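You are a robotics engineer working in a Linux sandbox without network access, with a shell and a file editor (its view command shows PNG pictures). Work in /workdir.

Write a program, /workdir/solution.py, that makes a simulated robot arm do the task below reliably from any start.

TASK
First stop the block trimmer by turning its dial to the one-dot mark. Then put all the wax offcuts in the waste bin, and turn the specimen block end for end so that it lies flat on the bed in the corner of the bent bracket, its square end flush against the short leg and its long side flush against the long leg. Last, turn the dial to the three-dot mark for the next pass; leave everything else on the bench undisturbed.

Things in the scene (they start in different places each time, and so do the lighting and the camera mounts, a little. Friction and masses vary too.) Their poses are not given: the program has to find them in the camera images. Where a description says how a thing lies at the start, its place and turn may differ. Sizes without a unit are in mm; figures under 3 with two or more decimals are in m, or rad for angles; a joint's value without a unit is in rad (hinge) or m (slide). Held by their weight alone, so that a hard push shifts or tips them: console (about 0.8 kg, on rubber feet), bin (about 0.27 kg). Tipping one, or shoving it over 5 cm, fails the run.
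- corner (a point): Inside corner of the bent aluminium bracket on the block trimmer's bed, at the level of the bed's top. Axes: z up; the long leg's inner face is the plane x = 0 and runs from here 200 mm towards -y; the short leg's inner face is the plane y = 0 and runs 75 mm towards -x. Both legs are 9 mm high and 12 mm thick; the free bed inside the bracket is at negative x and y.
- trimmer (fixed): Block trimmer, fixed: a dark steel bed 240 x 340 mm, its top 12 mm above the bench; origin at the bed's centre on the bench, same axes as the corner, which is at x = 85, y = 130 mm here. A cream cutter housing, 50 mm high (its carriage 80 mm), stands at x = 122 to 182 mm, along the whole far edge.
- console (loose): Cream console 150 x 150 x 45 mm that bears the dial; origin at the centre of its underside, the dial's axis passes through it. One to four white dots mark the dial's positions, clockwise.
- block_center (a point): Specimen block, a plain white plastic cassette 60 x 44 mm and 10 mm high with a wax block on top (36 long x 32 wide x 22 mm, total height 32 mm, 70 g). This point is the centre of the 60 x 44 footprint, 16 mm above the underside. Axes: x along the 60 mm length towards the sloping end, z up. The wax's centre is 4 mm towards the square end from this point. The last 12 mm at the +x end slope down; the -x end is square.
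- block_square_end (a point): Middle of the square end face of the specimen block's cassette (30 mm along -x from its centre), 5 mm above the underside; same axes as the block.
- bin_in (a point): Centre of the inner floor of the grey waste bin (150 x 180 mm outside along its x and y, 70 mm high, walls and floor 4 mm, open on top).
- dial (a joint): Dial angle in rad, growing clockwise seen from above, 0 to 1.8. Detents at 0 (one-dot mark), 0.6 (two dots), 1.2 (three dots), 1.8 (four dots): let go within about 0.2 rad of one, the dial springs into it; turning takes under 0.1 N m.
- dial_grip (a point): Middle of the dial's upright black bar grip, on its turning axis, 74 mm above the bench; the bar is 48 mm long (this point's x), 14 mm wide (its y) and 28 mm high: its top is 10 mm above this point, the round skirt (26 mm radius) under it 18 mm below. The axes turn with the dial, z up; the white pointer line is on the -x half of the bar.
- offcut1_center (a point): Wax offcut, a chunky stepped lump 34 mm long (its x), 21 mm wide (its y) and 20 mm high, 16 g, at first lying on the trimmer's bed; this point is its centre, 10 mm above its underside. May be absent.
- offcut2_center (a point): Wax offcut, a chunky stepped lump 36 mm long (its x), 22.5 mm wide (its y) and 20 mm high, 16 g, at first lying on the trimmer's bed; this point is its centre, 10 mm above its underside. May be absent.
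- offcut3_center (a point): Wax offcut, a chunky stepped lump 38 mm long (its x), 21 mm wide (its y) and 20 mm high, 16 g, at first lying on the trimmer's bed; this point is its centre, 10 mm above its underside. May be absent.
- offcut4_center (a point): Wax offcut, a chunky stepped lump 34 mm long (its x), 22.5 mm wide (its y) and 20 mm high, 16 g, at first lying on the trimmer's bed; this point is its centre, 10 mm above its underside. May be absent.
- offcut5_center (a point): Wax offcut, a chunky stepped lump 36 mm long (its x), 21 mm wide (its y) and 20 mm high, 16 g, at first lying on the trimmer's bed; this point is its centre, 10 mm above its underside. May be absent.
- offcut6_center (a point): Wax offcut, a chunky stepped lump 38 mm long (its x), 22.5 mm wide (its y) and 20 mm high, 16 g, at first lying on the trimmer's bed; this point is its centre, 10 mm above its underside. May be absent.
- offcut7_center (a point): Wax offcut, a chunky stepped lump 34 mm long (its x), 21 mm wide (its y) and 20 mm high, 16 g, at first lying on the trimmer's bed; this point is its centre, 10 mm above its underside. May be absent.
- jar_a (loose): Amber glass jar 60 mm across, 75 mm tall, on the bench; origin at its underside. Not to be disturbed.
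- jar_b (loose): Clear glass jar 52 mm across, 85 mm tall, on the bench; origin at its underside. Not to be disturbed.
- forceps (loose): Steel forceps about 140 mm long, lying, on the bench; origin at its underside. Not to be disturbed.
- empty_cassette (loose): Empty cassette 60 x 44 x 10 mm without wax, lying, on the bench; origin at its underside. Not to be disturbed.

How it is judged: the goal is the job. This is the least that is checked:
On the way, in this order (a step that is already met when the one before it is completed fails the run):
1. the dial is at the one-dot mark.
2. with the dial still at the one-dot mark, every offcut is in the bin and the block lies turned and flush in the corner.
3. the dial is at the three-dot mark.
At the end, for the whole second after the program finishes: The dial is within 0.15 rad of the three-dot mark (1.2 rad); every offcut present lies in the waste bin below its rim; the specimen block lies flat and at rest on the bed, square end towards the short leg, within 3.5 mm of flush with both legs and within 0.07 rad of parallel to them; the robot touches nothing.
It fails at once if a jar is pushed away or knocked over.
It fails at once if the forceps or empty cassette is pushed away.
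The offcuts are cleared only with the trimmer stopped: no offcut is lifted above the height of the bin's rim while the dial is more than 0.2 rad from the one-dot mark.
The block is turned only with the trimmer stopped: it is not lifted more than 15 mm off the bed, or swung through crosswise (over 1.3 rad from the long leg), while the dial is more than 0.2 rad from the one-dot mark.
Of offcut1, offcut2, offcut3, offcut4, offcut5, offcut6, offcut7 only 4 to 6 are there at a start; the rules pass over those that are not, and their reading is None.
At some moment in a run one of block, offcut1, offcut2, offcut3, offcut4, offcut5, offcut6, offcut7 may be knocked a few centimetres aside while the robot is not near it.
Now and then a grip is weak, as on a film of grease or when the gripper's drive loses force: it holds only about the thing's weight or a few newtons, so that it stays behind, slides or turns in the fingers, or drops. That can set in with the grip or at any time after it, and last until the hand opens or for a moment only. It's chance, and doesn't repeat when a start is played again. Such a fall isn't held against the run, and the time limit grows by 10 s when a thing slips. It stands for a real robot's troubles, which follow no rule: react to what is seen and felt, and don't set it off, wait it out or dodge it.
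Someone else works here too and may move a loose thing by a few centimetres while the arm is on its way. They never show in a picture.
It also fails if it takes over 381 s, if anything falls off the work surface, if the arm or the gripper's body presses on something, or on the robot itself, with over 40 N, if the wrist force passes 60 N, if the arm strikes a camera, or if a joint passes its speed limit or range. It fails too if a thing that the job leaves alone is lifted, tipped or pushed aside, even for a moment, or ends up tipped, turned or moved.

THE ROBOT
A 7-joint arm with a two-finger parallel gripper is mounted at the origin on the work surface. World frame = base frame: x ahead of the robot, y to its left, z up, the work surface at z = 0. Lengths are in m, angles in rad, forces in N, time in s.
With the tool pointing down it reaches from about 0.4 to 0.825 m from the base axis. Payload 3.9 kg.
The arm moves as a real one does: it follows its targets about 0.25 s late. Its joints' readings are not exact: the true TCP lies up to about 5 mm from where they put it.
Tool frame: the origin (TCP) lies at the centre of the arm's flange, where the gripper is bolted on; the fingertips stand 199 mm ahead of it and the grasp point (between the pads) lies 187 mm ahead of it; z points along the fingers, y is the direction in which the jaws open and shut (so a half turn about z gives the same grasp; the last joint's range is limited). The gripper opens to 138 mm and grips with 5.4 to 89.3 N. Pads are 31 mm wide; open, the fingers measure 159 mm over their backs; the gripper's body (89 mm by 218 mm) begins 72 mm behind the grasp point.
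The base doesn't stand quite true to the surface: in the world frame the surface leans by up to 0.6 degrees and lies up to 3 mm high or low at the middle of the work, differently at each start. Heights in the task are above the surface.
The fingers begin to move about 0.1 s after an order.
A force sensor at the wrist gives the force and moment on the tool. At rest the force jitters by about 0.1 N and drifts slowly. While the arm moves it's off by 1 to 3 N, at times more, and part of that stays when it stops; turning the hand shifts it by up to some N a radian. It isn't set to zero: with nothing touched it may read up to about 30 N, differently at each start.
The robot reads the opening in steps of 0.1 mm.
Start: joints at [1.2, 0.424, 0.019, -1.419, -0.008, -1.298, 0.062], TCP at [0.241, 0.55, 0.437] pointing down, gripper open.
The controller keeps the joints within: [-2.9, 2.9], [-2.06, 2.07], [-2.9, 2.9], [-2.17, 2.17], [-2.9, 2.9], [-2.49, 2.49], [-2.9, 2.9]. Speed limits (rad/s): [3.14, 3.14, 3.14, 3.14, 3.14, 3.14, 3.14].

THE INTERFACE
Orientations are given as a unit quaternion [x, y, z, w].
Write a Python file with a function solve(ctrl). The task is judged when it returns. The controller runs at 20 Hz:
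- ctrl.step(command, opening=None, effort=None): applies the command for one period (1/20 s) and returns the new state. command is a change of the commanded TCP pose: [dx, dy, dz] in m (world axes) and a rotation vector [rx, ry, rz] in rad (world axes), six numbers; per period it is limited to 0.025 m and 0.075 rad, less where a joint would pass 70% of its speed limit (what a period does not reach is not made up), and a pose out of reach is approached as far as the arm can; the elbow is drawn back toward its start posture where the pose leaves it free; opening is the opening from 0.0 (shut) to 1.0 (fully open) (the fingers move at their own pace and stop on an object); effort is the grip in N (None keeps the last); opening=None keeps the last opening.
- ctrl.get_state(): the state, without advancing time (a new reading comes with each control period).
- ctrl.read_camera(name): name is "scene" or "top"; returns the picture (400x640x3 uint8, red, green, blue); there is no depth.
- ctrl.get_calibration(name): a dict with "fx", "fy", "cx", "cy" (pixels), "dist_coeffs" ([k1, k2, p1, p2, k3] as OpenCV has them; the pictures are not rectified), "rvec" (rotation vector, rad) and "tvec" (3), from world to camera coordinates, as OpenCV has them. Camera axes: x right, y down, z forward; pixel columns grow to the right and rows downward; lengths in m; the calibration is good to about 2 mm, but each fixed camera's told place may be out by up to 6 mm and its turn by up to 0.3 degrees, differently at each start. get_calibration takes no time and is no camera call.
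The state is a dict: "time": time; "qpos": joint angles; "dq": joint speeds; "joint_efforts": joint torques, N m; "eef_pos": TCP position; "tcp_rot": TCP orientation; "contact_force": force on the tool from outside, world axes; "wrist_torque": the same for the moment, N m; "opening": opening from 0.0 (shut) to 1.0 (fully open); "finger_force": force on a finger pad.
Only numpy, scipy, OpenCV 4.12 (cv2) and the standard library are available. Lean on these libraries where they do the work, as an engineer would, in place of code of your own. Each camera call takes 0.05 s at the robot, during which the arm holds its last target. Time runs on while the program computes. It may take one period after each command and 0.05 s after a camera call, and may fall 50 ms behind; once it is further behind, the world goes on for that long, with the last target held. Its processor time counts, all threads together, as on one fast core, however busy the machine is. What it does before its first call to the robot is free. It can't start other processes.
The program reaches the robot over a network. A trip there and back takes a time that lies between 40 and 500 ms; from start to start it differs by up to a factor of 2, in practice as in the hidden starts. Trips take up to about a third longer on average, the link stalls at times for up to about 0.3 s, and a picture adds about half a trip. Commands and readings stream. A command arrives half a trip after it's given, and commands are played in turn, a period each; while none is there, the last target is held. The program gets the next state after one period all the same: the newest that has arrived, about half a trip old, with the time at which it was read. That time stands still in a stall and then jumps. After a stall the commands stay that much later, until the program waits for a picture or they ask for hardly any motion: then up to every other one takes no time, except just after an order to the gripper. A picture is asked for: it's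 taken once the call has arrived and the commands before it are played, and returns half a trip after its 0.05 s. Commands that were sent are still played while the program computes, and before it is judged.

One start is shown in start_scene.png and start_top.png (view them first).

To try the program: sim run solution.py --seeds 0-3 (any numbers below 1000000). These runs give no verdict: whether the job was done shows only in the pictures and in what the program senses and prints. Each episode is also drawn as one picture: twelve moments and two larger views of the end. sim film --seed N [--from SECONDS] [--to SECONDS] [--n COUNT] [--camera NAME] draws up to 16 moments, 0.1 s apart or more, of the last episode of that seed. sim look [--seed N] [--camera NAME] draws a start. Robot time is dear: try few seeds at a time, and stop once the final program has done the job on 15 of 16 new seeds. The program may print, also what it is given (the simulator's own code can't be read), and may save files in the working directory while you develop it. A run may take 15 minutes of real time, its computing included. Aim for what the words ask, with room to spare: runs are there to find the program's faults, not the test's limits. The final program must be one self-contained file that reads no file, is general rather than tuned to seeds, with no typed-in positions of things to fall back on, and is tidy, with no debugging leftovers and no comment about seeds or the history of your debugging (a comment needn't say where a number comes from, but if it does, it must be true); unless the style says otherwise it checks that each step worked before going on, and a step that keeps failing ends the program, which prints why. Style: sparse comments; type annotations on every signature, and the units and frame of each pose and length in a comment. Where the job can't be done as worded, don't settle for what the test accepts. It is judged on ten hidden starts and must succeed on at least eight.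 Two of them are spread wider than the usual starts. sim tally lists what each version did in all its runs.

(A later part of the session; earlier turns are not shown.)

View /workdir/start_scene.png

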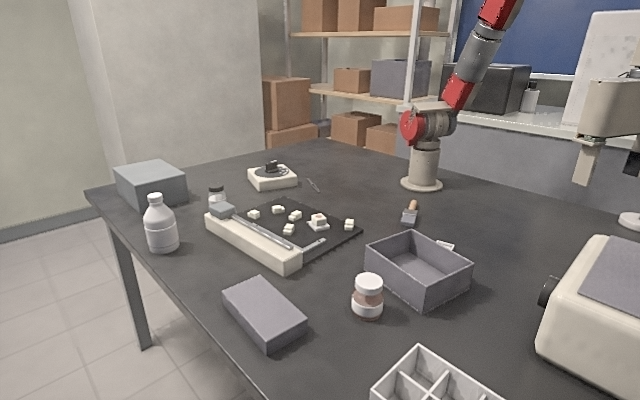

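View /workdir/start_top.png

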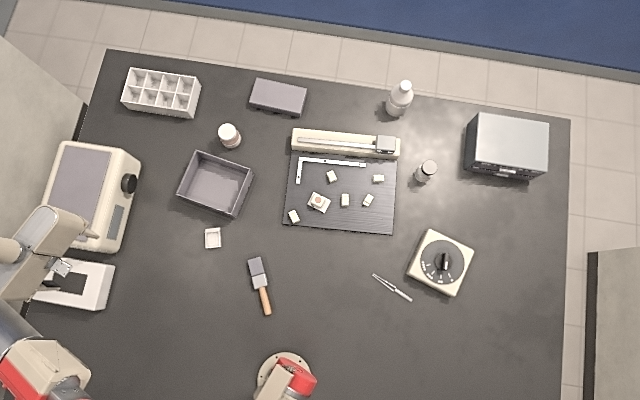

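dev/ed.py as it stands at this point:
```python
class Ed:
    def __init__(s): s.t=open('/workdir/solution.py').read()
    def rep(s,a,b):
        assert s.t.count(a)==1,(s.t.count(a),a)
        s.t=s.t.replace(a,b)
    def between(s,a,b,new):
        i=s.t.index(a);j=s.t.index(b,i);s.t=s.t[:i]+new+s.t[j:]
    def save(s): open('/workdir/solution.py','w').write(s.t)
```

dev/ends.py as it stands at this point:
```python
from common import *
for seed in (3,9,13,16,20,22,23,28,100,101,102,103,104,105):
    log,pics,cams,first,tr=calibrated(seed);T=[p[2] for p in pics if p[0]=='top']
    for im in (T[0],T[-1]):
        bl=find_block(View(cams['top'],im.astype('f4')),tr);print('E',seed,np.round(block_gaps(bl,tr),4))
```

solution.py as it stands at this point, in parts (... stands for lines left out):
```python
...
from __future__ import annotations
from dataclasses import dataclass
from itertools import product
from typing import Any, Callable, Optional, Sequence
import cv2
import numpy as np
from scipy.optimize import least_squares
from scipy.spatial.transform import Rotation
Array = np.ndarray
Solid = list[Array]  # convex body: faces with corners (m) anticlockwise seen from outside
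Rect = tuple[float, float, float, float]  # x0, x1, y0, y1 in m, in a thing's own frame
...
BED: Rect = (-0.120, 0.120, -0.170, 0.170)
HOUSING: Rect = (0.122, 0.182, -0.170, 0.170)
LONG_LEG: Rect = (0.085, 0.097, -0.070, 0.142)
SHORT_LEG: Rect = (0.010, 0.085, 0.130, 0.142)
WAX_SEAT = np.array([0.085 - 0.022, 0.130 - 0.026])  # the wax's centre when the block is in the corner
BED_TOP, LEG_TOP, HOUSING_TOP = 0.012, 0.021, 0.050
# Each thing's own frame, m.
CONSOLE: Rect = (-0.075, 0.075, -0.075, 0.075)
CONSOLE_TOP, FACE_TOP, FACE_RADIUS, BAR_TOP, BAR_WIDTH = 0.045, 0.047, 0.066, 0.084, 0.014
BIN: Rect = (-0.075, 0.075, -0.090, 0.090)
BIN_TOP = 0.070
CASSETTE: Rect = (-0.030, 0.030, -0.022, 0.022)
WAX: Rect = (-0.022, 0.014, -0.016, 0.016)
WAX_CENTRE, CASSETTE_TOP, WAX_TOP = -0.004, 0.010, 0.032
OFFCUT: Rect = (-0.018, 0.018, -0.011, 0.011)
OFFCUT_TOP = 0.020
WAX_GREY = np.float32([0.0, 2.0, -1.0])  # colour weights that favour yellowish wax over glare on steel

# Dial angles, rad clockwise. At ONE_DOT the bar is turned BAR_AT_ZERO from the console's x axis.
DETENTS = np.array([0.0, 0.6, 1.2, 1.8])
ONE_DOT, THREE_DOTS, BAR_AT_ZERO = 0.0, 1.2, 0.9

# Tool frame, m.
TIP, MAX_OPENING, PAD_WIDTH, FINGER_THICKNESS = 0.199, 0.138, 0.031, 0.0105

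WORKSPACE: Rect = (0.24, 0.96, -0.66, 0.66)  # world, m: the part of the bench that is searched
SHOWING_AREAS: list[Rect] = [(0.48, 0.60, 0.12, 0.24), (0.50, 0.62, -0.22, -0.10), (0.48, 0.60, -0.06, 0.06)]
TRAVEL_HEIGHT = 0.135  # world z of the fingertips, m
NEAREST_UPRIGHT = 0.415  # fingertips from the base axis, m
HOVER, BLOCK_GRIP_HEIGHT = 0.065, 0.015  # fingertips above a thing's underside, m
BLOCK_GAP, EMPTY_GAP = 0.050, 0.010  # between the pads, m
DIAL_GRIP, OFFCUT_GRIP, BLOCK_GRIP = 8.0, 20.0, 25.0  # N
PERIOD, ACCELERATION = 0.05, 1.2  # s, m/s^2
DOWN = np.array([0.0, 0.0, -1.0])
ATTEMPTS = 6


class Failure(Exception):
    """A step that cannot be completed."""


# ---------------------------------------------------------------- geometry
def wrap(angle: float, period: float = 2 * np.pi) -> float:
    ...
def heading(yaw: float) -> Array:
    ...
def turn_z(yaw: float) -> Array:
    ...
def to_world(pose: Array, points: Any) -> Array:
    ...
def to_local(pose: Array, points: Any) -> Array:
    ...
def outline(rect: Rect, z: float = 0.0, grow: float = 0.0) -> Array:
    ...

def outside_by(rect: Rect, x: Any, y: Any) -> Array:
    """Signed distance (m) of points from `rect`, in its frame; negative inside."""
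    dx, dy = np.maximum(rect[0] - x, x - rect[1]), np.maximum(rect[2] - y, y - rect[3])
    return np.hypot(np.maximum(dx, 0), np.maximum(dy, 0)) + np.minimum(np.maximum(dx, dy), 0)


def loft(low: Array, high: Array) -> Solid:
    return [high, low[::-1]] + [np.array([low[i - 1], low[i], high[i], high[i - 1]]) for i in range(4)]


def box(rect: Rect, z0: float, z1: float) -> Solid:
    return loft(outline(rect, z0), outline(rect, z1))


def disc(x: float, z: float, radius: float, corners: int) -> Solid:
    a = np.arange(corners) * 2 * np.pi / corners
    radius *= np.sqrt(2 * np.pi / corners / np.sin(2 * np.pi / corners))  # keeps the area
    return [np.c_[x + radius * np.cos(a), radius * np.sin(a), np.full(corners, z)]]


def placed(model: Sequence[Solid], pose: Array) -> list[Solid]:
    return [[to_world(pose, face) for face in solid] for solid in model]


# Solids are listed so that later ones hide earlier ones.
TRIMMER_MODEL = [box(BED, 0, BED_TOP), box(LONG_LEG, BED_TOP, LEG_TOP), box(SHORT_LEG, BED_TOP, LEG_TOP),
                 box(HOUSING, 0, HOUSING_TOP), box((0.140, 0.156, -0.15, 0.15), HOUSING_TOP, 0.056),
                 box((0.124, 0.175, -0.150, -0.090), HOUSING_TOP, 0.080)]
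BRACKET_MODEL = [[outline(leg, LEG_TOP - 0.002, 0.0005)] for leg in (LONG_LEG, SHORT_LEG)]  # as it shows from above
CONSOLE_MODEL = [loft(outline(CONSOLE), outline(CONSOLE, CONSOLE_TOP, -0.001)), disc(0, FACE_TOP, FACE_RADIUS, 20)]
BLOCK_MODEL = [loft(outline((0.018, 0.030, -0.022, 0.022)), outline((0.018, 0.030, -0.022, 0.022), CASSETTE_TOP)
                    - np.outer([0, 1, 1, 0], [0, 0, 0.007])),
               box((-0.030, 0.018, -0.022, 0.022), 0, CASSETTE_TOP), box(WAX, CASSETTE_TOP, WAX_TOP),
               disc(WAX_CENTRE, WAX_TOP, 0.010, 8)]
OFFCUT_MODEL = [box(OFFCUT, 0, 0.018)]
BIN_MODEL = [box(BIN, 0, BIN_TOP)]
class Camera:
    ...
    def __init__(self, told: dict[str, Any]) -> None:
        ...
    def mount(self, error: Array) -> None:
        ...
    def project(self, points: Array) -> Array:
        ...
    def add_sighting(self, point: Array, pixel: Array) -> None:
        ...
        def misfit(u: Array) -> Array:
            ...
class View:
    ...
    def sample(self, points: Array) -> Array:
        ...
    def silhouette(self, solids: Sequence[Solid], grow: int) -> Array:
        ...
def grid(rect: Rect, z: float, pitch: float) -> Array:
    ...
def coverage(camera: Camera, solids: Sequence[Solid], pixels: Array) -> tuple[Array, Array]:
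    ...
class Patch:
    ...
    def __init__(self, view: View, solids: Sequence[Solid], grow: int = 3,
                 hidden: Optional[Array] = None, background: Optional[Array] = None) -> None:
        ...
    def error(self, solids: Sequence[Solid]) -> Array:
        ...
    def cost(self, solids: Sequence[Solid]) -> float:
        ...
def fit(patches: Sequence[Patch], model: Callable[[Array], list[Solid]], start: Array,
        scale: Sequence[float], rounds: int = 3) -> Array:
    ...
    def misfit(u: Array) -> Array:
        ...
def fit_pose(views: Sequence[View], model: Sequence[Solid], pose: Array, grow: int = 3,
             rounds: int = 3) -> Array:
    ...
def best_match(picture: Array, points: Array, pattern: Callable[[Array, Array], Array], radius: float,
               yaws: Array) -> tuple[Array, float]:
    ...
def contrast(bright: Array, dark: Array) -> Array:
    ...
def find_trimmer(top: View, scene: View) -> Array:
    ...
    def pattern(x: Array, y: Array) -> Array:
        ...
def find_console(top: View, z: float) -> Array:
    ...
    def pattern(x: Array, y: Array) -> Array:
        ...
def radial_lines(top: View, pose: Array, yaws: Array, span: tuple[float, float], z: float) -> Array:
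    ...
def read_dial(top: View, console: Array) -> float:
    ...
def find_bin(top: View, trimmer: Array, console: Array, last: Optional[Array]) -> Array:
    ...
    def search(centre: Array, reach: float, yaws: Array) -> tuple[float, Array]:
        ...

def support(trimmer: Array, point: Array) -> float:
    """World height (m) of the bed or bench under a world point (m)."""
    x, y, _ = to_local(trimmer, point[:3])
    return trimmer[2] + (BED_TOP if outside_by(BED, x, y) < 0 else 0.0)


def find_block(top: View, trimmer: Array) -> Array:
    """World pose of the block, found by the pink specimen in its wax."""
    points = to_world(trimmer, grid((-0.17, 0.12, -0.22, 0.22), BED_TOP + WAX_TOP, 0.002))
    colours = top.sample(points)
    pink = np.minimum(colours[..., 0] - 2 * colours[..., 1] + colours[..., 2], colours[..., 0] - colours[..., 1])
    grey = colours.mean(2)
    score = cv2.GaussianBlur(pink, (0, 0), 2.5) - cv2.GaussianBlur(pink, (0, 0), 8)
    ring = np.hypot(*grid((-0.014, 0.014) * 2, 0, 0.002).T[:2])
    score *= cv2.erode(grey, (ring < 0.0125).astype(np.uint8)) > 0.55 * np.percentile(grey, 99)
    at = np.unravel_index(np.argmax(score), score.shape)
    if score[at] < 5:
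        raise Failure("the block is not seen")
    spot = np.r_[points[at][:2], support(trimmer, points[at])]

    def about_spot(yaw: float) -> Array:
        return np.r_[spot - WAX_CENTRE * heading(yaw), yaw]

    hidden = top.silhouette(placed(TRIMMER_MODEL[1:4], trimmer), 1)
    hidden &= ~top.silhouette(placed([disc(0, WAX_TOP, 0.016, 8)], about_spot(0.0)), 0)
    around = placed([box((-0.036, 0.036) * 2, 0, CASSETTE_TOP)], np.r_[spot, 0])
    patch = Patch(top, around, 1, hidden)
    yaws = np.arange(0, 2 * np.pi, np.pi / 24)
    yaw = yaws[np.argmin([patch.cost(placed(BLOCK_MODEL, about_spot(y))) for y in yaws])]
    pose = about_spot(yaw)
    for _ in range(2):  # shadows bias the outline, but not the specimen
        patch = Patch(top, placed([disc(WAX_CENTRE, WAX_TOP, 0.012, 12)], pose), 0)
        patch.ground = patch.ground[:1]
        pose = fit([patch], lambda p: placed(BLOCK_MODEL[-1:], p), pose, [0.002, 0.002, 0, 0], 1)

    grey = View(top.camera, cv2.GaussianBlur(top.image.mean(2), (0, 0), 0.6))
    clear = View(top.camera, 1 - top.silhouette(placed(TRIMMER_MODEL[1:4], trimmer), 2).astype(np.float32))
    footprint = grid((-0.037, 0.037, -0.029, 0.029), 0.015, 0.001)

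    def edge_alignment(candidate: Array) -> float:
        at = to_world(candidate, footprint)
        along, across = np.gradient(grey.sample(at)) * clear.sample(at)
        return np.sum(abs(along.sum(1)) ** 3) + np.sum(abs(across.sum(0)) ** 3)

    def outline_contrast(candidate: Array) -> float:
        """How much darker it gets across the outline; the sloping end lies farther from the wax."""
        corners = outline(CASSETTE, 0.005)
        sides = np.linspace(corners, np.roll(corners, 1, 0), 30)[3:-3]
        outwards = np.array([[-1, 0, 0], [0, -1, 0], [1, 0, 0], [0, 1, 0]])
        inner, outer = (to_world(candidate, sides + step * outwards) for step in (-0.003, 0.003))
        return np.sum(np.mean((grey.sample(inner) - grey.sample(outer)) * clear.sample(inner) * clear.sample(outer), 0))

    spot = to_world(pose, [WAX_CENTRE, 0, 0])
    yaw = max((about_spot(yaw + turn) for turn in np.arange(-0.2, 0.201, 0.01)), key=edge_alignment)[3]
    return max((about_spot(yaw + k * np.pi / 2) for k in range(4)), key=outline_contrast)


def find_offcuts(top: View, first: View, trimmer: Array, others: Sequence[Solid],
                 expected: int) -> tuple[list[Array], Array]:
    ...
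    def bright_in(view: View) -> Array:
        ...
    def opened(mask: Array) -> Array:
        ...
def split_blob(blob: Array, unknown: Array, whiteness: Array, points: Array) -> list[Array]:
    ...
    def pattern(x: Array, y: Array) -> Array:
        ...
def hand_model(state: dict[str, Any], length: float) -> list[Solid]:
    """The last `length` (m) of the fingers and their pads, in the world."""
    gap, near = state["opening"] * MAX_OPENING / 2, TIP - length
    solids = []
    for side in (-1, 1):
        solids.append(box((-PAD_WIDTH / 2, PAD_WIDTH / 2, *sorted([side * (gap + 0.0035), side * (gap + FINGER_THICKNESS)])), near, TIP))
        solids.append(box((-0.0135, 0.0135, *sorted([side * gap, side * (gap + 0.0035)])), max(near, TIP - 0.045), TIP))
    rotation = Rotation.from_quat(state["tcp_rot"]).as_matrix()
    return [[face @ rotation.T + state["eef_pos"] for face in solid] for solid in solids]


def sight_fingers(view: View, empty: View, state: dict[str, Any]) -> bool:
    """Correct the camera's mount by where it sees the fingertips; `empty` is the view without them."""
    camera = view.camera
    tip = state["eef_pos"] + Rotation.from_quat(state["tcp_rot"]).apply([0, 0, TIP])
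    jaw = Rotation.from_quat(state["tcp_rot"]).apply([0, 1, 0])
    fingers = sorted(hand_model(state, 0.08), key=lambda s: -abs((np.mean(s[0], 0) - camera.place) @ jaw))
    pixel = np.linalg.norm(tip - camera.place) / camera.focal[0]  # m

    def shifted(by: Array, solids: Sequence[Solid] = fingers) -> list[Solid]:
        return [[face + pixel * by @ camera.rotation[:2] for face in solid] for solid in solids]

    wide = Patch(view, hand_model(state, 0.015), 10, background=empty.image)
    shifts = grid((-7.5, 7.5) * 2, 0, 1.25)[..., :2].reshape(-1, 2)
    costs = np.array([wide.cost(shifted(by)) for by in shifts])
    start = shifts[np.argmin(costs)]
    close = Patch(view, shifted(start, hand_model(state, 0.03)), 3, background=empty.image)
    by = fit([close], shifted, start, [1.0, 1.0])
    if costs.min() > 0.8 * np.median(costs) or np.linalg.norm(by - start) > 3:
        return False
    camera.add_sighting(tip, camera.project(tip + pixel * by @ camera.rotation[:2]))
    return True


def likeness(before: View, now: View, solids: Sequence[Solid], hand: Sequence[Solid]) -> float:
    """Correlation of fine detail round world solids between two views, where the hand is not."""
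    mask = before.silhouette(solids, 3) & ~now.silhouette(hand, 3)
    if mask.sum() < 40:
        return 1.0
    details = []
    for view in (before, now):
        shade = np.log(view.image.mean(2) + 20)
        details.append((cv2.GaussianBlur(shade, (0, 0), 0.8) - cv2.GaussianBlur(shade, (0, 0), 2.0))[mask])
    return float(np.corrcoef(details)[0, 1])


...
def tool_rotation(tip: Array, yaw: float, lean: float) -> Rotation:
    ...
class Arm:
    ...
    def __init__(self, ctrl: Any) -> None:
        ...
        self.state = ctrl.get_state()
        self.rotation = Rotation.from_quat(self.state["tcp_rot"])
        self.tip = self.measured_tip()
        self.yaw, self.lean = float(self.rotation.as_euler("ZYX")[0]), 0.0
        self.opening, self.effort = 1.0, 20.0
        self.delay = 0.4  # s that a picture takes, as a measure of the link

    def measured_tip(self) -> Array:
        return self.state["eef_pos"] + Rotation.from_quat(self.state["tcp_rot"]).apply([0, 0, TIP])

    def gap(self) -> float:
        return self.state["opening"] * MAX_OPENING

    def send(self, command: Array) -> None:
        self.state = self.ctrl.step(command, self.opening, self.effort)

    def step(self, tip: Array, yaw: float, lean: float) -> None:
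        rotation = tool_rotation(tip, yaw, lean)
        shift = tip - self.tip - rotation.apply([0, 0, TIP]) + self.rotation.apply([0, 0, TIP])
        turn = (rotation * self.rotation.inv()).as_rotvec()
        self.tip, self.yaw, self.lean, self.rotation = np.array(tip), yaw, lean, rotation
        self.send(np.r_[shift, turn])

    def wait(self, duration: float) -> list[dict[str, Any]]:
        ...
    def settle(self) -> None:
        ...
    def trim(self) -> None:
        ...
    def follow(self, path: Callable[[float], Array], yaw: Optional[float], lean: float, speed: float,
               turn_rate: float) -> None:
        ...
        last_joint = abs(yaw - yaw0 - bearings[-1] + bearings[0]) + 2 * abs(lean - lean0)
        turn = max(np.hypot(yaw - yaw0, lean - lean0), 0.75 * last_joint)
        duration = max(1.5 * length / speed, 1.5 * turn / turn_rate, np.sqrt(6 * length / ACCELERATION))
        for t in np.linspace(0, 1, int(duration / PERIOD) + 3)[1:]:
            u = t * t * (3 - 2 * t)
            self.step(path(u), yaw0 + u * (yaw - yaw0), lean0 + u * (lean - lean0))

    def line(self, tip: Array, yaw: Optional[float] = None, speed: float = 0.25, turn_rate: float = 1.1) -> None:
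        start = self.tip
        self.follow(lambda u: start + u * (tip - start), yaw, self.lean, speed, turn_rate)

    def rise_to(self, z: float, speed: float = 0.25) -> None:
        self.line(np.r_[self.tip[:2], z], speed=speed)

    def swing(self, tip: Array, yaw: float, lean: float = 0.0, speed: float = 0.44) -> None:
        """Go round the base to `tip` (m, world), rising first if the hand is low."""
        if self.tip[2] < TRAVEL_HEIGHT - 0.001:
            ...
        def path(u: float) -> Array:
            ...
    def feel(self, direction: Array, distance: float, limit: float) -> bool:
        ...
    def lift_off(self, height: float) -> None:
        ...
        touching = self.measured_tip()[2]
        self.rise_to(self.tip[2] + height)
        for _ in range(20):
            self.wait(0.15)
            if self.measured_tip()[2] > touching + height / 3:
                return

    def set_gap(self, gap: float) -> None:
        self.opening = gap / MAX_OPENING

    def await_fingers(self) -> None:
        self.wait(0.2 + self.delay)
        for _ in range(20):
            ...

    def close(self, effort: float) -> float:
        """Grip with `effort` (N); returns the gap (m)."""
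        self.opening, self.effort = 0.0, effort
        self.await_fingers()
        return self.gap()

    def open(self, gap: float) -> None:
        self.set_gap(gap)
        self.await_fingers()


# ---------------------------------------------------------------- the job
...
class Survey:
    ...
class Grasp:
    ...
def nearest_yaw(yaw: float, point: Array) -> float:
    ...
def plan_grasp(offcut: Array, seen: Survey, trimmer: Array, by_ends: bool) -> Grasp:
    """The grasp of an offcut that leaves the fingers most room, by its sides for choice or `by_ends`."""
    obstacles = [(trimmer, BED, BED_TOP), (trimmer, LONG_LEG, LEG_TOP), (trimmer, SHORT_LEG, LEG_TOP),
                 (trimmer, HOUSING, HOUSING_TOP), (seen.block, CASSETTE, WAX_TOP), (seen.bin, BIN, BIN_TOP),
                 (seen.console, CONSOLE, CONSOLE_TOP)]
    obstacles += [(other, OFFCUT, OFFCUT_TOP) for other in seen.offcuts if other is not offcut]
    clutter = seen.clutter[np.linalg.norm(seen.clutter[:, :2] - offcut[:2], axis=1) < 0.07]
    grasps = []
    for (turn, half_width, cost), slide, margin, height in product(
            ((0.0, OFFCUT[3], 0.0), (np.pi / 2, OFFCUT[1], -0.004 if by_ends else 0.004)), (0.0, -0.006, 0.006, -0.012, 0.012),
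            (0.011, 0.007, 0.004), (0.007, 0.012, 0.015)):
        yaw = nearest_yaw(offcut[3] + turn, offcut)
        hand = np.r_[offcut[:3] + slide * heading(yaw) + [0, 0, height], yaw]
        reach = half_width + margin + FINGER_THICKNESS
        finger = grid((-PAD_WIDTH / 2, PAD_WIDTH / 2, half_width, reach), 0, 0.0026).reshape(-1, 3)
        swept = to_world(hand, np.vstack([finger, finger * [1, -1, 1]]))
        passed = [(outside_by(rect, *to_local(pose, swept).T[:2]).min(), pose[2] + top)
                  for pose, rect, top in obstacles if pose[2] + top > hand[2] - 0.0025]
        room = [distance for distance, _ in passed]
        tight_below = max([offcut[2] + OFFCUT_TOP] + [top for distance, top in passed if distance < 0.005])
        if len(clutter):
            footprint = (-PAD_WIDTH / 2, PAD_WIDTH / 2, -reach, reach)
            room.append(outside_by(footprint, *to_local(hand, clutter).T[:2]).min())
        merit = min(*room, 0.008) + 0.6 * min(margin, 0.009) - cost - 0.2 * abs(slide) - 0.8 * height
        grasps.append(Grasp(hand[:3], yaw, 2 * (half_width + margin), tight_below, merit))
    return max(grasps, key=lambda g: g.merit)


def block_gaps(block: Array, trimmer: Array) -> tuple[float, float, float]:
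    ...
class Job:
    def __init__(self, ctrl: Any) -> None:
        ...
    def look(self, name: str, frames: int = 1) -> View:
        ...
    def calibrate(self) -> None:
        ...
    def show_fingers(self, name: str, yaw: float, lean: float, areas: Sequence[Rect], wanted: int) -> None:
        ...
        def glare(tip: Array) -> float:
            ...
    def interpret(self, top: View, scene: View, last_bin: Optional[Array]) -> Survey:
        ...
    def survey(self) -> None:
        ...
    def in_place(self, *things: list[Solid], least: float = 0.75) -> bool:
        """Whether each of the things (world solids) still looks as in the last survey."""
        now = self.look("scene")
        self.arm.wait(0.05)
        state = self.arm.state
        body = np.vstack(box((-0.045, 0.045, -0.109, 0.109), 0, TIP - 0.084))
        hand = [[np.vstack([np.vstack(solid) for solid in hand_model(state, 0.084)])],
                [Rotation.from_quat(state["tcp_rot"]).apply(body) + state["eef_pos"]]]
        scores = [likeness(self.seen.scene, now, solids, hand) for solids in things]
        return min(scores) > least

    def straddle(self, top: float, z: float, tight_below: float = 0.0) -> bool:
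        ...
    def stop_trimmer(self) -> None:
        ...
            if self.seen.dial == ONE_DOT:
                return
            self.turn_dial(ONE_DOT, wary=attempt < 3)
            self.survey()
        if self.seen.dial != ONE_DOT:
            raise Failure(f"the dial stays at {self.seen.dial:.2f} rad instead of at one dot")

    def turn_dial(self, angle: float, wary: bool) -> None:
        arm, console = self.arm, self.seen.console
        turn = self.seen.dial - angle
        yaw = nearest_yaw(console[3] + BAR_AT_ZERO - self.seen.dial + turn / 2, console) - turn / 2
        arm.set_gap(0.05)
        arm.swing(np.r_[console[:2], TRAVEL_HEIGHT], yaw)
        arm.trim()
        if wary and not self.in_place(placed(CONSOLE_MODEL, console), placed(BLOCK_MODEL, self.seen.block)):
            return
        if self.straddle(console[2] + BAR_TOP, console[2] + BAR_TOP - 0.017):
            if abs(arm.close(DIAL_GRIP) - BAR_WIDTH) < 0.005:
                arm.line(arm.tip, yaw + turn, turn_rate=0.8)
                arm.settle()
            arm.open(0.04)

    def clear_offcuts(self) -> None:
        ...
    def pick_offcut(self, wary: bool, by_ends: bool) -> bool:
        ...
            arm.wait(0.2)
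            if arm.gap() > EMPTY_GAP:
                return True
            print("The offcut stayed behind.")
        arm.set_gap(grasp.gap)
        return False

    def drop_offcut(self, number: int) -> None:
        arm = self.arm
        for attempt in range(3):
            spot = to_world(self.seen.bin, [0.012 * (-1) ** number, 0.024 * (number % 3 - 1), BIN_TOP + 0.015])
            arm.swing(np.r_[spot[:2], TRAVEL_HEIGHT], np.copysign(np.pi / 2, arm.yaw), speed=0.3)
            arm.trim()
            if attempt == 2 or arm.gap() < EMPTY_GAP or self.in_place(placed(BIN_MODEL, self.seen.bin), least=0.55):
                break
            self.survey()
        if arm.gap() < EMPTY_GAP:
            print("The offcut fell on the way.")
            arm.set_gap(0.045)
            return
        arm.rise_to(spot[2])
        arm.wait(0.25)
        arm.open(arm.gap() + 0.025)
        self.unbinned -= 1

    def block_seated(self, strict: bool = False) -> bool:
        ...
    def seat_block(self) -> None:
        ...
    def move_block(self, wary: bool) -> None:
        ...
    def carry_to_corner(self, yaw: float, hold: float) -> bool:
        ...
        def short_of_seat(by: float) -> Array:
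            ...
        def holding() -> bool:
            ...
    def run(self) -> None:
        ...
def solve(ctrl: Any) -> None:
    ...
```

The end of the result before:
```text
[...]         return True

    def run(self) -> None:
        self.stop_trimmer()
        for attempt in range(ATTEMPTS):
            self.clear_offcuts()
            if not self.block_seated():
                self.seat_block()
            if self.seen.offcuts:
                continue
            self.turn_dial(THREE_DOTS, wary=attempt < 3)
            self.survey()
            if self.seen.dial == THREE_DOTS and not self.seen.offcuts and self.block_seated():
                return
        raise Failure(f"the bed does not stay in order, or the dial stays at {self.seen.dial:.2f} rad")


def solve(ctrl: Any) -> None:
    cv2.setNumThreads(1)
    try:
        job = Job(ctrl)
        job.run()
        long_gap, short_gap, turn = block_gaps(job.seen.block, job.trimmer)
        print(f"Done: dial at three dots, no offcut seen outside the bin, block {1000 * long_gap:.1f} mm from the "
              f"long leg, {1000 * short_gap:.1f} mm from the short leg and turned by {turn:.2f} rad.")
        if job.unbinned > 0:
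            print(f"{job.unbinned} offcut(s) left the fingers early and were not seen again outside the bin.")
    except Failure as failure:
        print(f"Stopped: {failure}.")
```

```bash
cd /workdir; python3 - <<'E'
import sys;sys.path.insert(0,'dev')
from ed import Ed
e=Ed()
def doc(sig,text,ind=4): e.rep(sig+"\n",sig+"\n"+" "*ind+'"""'+text+'"""\n')
doc("def loft(low: Array, high: Array) -> Solid:","Solid between two four-cornered outlines (m, in one frame).")
doc("def box(rect: Rect, z0: float, z1: float) -> Solid:","`rect` from height `z0` to `z1` (m, in its frame).")
doc("def disc(x: float, z: float, radius: float, corners: int) -> Solid:","Level disc about (x, 0, z); m, in a thing's own frame.")
doc("def placed(model: Sequence[Solid], pose: Array) -> list[Solid]:","A model moved from its own frame to a world pose.")
doc("    def measured_tip(self) -> Array:","World, m.",8)
doc("    def gap(self) -> float:","Between the pads, m.",8)
doc("    def send(self, command: Array) -> None:","One period's shift (m) and rotation vector (rad) of the flange, world axes.",8)
doc("    def step(self, tip: Array, yaw: float, lean: float) -> None:","Order a new target, `tip` in m and `yaw` in the world, for one period.",8)
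doc("    def line(self, tip: Array, yaw: Optional[float] = None, speed: float = 0.25, turn_rate: float = 1.1) -> None:","Go straight to `tip` (m, world).",8)
doc("    def rise_to(self, z: float, speed: float = 0.25) -> None:","Go straight up or down to world height `z` (m).",8)
doc("    def set_gap(self, gap: float) -> None:","Order `gap` (m) between the pads, from the next period on.",8)
doc("    def open(self, gap: float) -> None:","Open to `gap` (m) and wait for it.",8)
doc("    def turn_dial(self, angle: float, wary: bool) -> None:","Turn the dial to `angle` (rad); if `wary`, not when something has moved since the survey.",8)
doc("    def drop_offcut(self, number: int) -> None:","Let the offcut go just over the bin's rim, at a spot that varies with `number`.",8)
e.t=e.t.replace("rise_to","go_to_height")
e.rep("SHOWING_AREAS: list","# World, m: left, right and middle areas over which the fingertips are shown to the cameras.\nSHOWING_AREAS: list")
e.rep("# Solids are listed so that later ones hide earlier ones.","# Models, m, each in its own frame; later solids hide earlier ones.")
e.rep("WAX_GREY = np.float32([0.0, 2.0, -1.0])  # colour weights that favour yellowish wax over glare on steel\n","")
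e.rep("ATTEMPTS = 6\n","WAX_GREY = np.float32([0.0, 2.0, -1.0])  # colour weights that favour yellowish wax over glare on steel\nATTEMPTS = 6\n")
e.between("def find_block","    points = to_world(trimmer, grid((-0.17",'''def find_specimen(top: View, trimmer: Array) -> Array:
    """World point (m) on the bed or bench under the pink specimen in the middle of the block's wax."""
''')
e.between("    spot = np.r_[points[at][:2], support(trimmer, points[at])]","    grey = View(top.camera, cv2.GaussianBlur(top.image",'''    pose = np.r_[points[at][:2], support(trimmer, points[at]), 0.0]
    for _ in range(2):
        patch = Patch(top, placed([disc(0, WAX_TOP, 0.012, 12)], pose), 0)
        patch.ground = patch.ground[:1]
        pose = fit([patch], lambda p: placed([disc(0, WAX_TOP, SPECIMEN_RADIUS, 8)], p), pose, [0.002, 0.002, 0, 0], 1)
    return pose[:3]


def find_block(top: View, trimmer: Array) -> Array:
    """World pose of the block: its place from the specimen, which shadows do not bias, its yaw from its edges."""
    spot = find_specimen(top, trimmer)

    def about_spot(yaw: float) -> Array:
        return np.r_[spot - WAX_CENTRE * heading(yaw), yaw]

    hidden = top.silhouette(placed(TRIMMER_MODEL[1:4], trimmer), 1)
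    hidden &= ~top.silhouette(placed([disc(0, WAX_TOP, 0.016, 8)], np.r_[spot, 0]), 0)
    patch = Patch(top, placed([box((-0.036, 0.036) * 2, 0, CASSETTE_TOP)], np.r_[spot, 0]), 1, hidden)
    yaw = min(np.arange(0, 2 * np.pi, np.pi / 24), key=lambda y: patch.cost(placed(BLOCK_MODEL, about_spot(y))))

''')
e.rep("    spot = to_world(pose, [WAX_CENTRE, 0, 0])\n","")
e.rep("WAX_CENTRE, CASSETTE_TOP, WAX_TOP = -0.004, 0.010, 0.032","WAX_CENTRE, CASSETTE_TOP, WAX_TOP, SPECIMEN_RADIUS = -0.004, 0.010, 0.032, 0.010")
e.rep("disc(WAX_CENTRE, WAX_TOP, 0.010, 8)","disc(WAX_CENTRE, WAX_TOP, SPECIMEN_RADIUS, 8)")
e.between("        solids.append(box((-PAD_WIDTH","    rotation = Rotation.from_quat(state",'''        face, plate, back = side * (gap + np.array([0.0, 0.0035, FINGER_THICKNESS]))
        solids.append(box((-PAD_WIDTH / 2, PAD_WIDTH / 2, *sorted([plate, back])), near, TIP))
        solids.append(box((-0.0135, 0.0135, *sorted([face, plate])), max(near, TIP - 0.045), TIP))
''')
e.rep("state: dict[str, Any]) -> bool:\n    \"\"\"Correct the camera's mount by where it sees the fingertips;","state: dict[str, Any]) -> None:\n    \"\"\"Correct the camera's mount if it sees the fingertips;")
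e.between("    if costs.min() > 0.8","def likeness",'''    if costs.min() < 0.8 * np.median(costs) and np.linalg.norm(by - start) < 3:
        camera.add_sighting(tip, camera.project(tip + pixel * by @ camera.rotation[:2]))


''')
e.between("    for (turn, half_width, cost), slide","        yaw = nearest_yaw(offcut[3]",'''    ways = ((0.0, OFFCUT[3], 0.0), (np.pi / 2, OFFCUT[1], -0.004 if by_ends else 0.004))
    slides, margins, heights = (0.0, -0.006, 0.006, -0.012, 0.012), (0.011, 0.007, 0.004), (0.007, 0.012, 0.015)  # m
    for (turn, half_width, cost), slide, margin, height in product(ways, slides, margins, heights):
''')
e.rep('''        if wary and not self.in_place(placed(CONSOLE''','''        if wary and not self.in_place(placed(CONSOLE''')
e.rep('''        return min(scores) > least
''','''        if min(scores) <= least:
            print("Something seems to have moved; looking again.")
        return min(scores) > least
''')
e.save()
E
awk 'length>120' solution.py; grep -c DBG solution.py; python3 -m pyflakes solution.py 2>&1 | head; export OMP_NUM_THREADS=1 OPENBLAS_NUM_THREADS=1; python3 dev/ends.py | grep ^E | paste - - | cut -f2; unset OMP_NUM_THREADS OPENBLAS_NUM_THREADS; sim run solution.py --seeds 200-203
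```

```text
0
E 3 [ 0.0003  0.001  -0.0181]
E 9 [-0.0011  0.0003  0.0145]
E 13 [-0.0007  0.0007  0.0184]
E 16 [-0.0003 -0.0004 -0.0057]
E 20 [-0.0005 -0.0001 -0.0235]
E 22 [-0.0008  0.0007  0.0127]
E 23 [-0.     -0.0002  0.0163]
E 28 [-0.0003 -0.0004  0.0145]
E 100 [-0.0009  0.0002  0.0118]
E 101 [ 0.     -0.0006 -0.0187]
E 102 [-0.0008 -0.0001  0.0369]
E 103 [-0.0012  0.0013  0.0094]
E 104 [-0.001  -0.0003  0.0084]
E 105 [0.1053 0.0404 2.4562]
seed 200: ran (236.07 s, 6.03 s of it while the program computed)
  peaks (forces smoothed over 0.04 s; joint_speed as a share of its limit): {'wrist_N': 15.83, 'joint_speed': 0.44}
  printed:
    The offcut stayed behind.
    The offcut stayed behind.
    Done: dial at three dots, no offcut seen outside the bin, block -0.6 mm from the long leg, 0.2 mm from the short leg and turned by 0.02 rad.
seed 201: ran (283.93 s, 6.08 s of it while the program computed)
  peaks (forces smoothed over 0.04 s; joint_speed as a share of its limit): {'wrist_N': 18.74, 'joint_speed': 0.43}; upsets: ['offcut3 knocked at 11.6 s']
  printed:
    Something seems to have moved; looking again.
    Done: dial at three dots, no offcut seen outside the bin, block -0.5 mm from the long leg, -0.2 mm from the short leg and turned by -0.01 rad.
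seed 202: ran (224.23 s, 5.91 s of it while the program computed)
  peaks (forces smoothed over 0.04 s; joint_speed as a share of its limit): {'wrist_N': 14.97, 'joint_speed': 0.58}; upsets: ['offcut1 knocked at 33.7 s']
  printed:
    Done: dial at three dots, no offcut seen outside the bin, block -1.2 mm from the long leg, 0.8 mm from the short leg and turned by -0.03 rad.
seed 203: ran (236.4 s, 5.46 s of it while the program computed)
  peaks (forces smoothed over 0.04 s; joint_speed as a share of its limit): {'wrist_N': 19.62, 'joint_speed': 0.42}; upsets: ['offcut6 knocked at 14.7 s', 'bin was moved 23 mm at 52.5 s']
  printed:
    Something seems to have moved; looking again.
    Done: dial at three dots, no offcut seen outside the bin, block -2.3 mm from the long leg, -0.8 mm from the short leg and turned by 0.05 rad.
seed 200 drawn, picture: /workdir/pics/film_113_200.png
seed 201 drawn, picture: /workdir/pics/film_113_201.png
seed 202 drawn, picture: /workdir/pics/film_113_202.png
seed 203 drawn, picture: /workdir/pics/film_113_203.png
4 run
```

View /workdir/pics/film_113_203.png

```bash
cd /workdir; sim run solution.py --seeds 204-215
```

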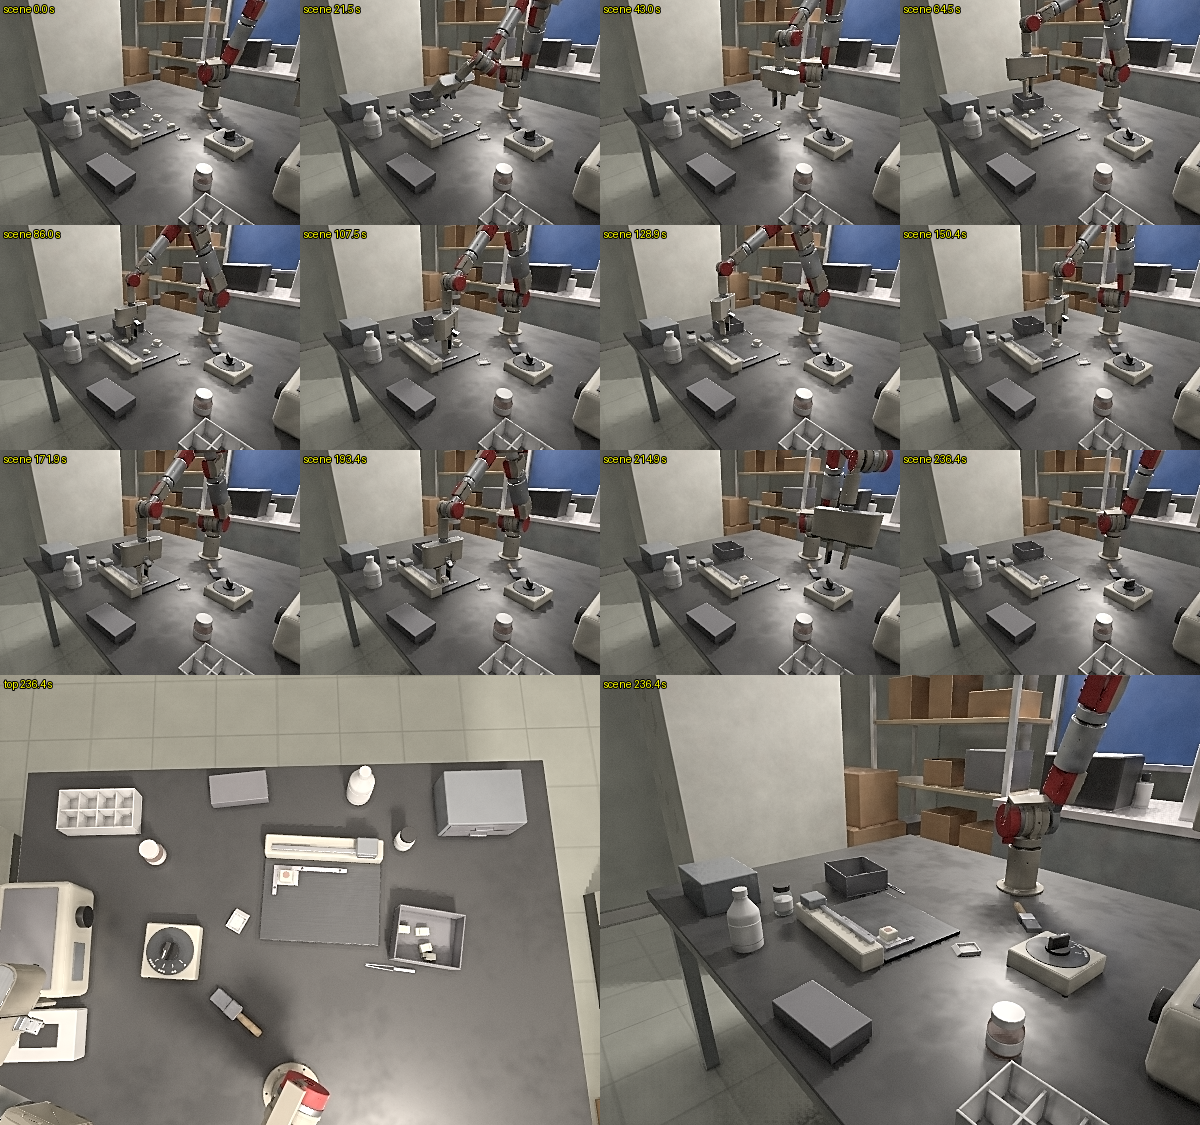

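```text
seed 204: ran (275.65 s, 5.61 s of it while the program computed)
  peaks (forces smoothed over 0.04 s; joint_speed as a share of its limit): {'wrist_N': 16.25, 'joint_speed': 0.45}; upsets: ['block knocked at 23.9 s']
  printed:
    Something seems to have moved; looking again.
    The offcut stayed behind.
    Done: dial at three dots, no offcut seen outside the bin, block -0.0 mm from the long leg, 0.2 mm from the short leg and turned by 0.05 rad.
seed 205: ran (244.52 s, 5.69 s of it while the program computed)
  peaks (forces smoothed over 0.04 s; joint_speed as a share of its limit): {'wrist_N': 16.53, 'joint_speed': 0.42}; upsets: ['block knocked at 13.4 s', 'bin was moved 21 mm at 58.1 s']
  printed:
    Something seems to have moved; looking again.
    Something seems to have moved; looking again.
    The offcut stayed behind.
    Done: dial at three dots, no offcut seen outside the bin, block 1.1 mm from the long leg, -0.4 mm from the short leg and turned by 0.03 rad.
seed 206: ran (205.04 s, 4.88 s of it while the program computed)
  peaks (forces smoothed over 0.04 s; joint_speed as a share of its limit): {'wrist_N': 20.22, 'joint_speed': 0.57}; upsets: ['bin was moved 22 mm at 51.7 s', 'offcut4 knocked at 59.9 s']
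  printed:
    Something seems to have moved; looking again.
    Done: dial at three dots, no offcut seen outside the bin, block -0.8 mm from the long leg, -0.4 mm from the short leg and turned by -0.03 rad.
seed 207: ran (167.45 s, 4.56 s of it while the program computed)
  peaks (forces smoothed over 0.04 s; joint_speed as a share of its limit): {'wrist_N': 20.27, 'joint_speed': 0.44}; upsets: ['bin was moved 16 mm at 2.4 s', 'offcut6 knocked at 55.7 s']
  printed:
    Done: dial at three dots, no offcut seen outside the bin, block -0.5 mm from the long leg, -0.3 mm from the short leg and turned by -0.00 rad.
seed 208: ran (205.52 s, 4.45 s of it while the program computed)
  peaks (forces smoothed over 0.04 s; joint_speed as a share of its limit): {'wrist_N': 16.09, 'joint_speed': 0.53}; upsets: ['block knocked at 31.3 s']
  printed:
    Done: dial at three dots, no offcut seen outside the bin, block -0.9 mm from the long leg, -0.1 mm from the short leg and turned by 0.02 rad.
seed 209: ran (217.22 s, 5.39 s of it while the program computed)
  peaks (forces smoothed over 0.04 s; joint_speed as a share of its limit): {'wrist_N': 17.25, 'joint_speed': 0.52}
  printed:
    Done: dial at three dots, no offcut seen outside the bin, block -0.1 mm from the long leg, 0.5 mm from the short leg and turned by 0.07 rad.
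seed 210: ran (237.31 s, 4.56 s of it while the program computed)
  peaks (forces smoothed over 0.04 s; joint_speed as a share of its limit): {'wrist_N': 17.96, 'joint_speed': 0.56}; upsets: ['bin was moved 23 mm at 2.9 s', 'offcut2 knocked at 42.3 s']
  printed:
    Done: dial at three dots, no offcut seen outside the bin, block -0.7 mm from the long leg, -1.2 mm from the short leg and turned by 0.05 rad.
seed 211: ran (251.96 s, 5.21 s of it while the program computed)
  peaks (forces smoothed over 0.04 s; joint_speed as a share of its limit): {'wrist_N': 15.97, 'joint_speed': 0.43}; upsets: ['offcut7 knocked at 28.1 s', 'bin was moved 22 mm at 52.3 s']
  printed:
    Something seems to have moved; looking again.
    Done: dial at three dots, no offcut seen outside the bin, block -1.3 mm from the long leg, -0.1 mm from the short leg and turned by -0.01 rad.
seed 212: ran (243.64 s, 7.74 s of it while the program computed)
  peaks (forces smoothed over 0.04 s; joint_speed as a share of its limit): {'wrist_N': 15.16, 'joint_speed': 0.52}
  printed:
    Done: dial at three dots, no offcut seen outside the bin, block -0.0 mm from the long leg, 0.8 mm from the short leg and turned by 0.01 rad.
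seed 213: ran (192.6 s, 3.97 s of it while the program computed)
  peaks (forces smoothed over 0.04 s; joint_speed as a share of its limit): {'wrist_N': 15.51, 'joint_speed': 0.42}
  printed:
    Done: dial at three dots, no offcut seen outside the bin, block -0.1 mm from the long leg, 0.3 mm from the short leg and turned by -0.01 rad.
seed 214: ran (228.55 s, 5.49 s of it while the program computed)
  peaks (forces smoothed over 0.04 s; joint_speed as a share of its limit): {'wrist_N': 17.87, 'joint_speed': 0.47}; upsets: ['bin was moved 24 mm at 3.2 s', 'offcut7 knocked at 21.9 s']
  printed:
    Done: dial at three dots, no offcut seen outside the bin, block -0.7 mm from the long leg, 1.2 mm from the short leg and turned by -0.02 rad.
seed 215: ran (234.54 s, 5.04 s of it while the program computed)
  peaks (forces smoothed over 0.04 s; joint_speed as a share of its limit): {'wrist_N': 14.88, 'joint_speed': 0.47}; upsets: ['bin was moved 25 mm at 42.3 s', 'block knocked at 55.4 s']
  printed:
    Something seems to have moved; looking again.
    The offcut stayed behind.
    Done: dial at three dots, no offcut seen outside the bin, block -0.4 mm from the long leg, 0.1 mm from the short leg and turned by -0.03 rad.
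seed 204 drawn, picture: /workdir/pics/film_125_204.png
seed 205 drawn, picture: /workdir/pics/film_125_205.png
seed 206 drawn, picture: /workdir/pics/film_125_206.png
seed 207 drawn, picture: /workdir/pics/film_125_207.png
seed 208 drawn, picture: /workdir/pics/film_125_208.png
seed 209 drawn, picture: /workdir/pics/film_125_209.png
seed 210 drawn, picture: /workdir/pics/film_125_210.png
seed 211 drawn, picture: /workdir/pics/film_125_211.png
seed 212 drawn, picture: /workdir/pics/film_125_212.png
seed 213 drawn, picture: /workdir/pics/film_125_213.png
seed 214 drawn, picture: /workdir/pics/film_125_214.png
seed 215 drawn, picture: /workdir/pics/film_125_215.png
12 run
```

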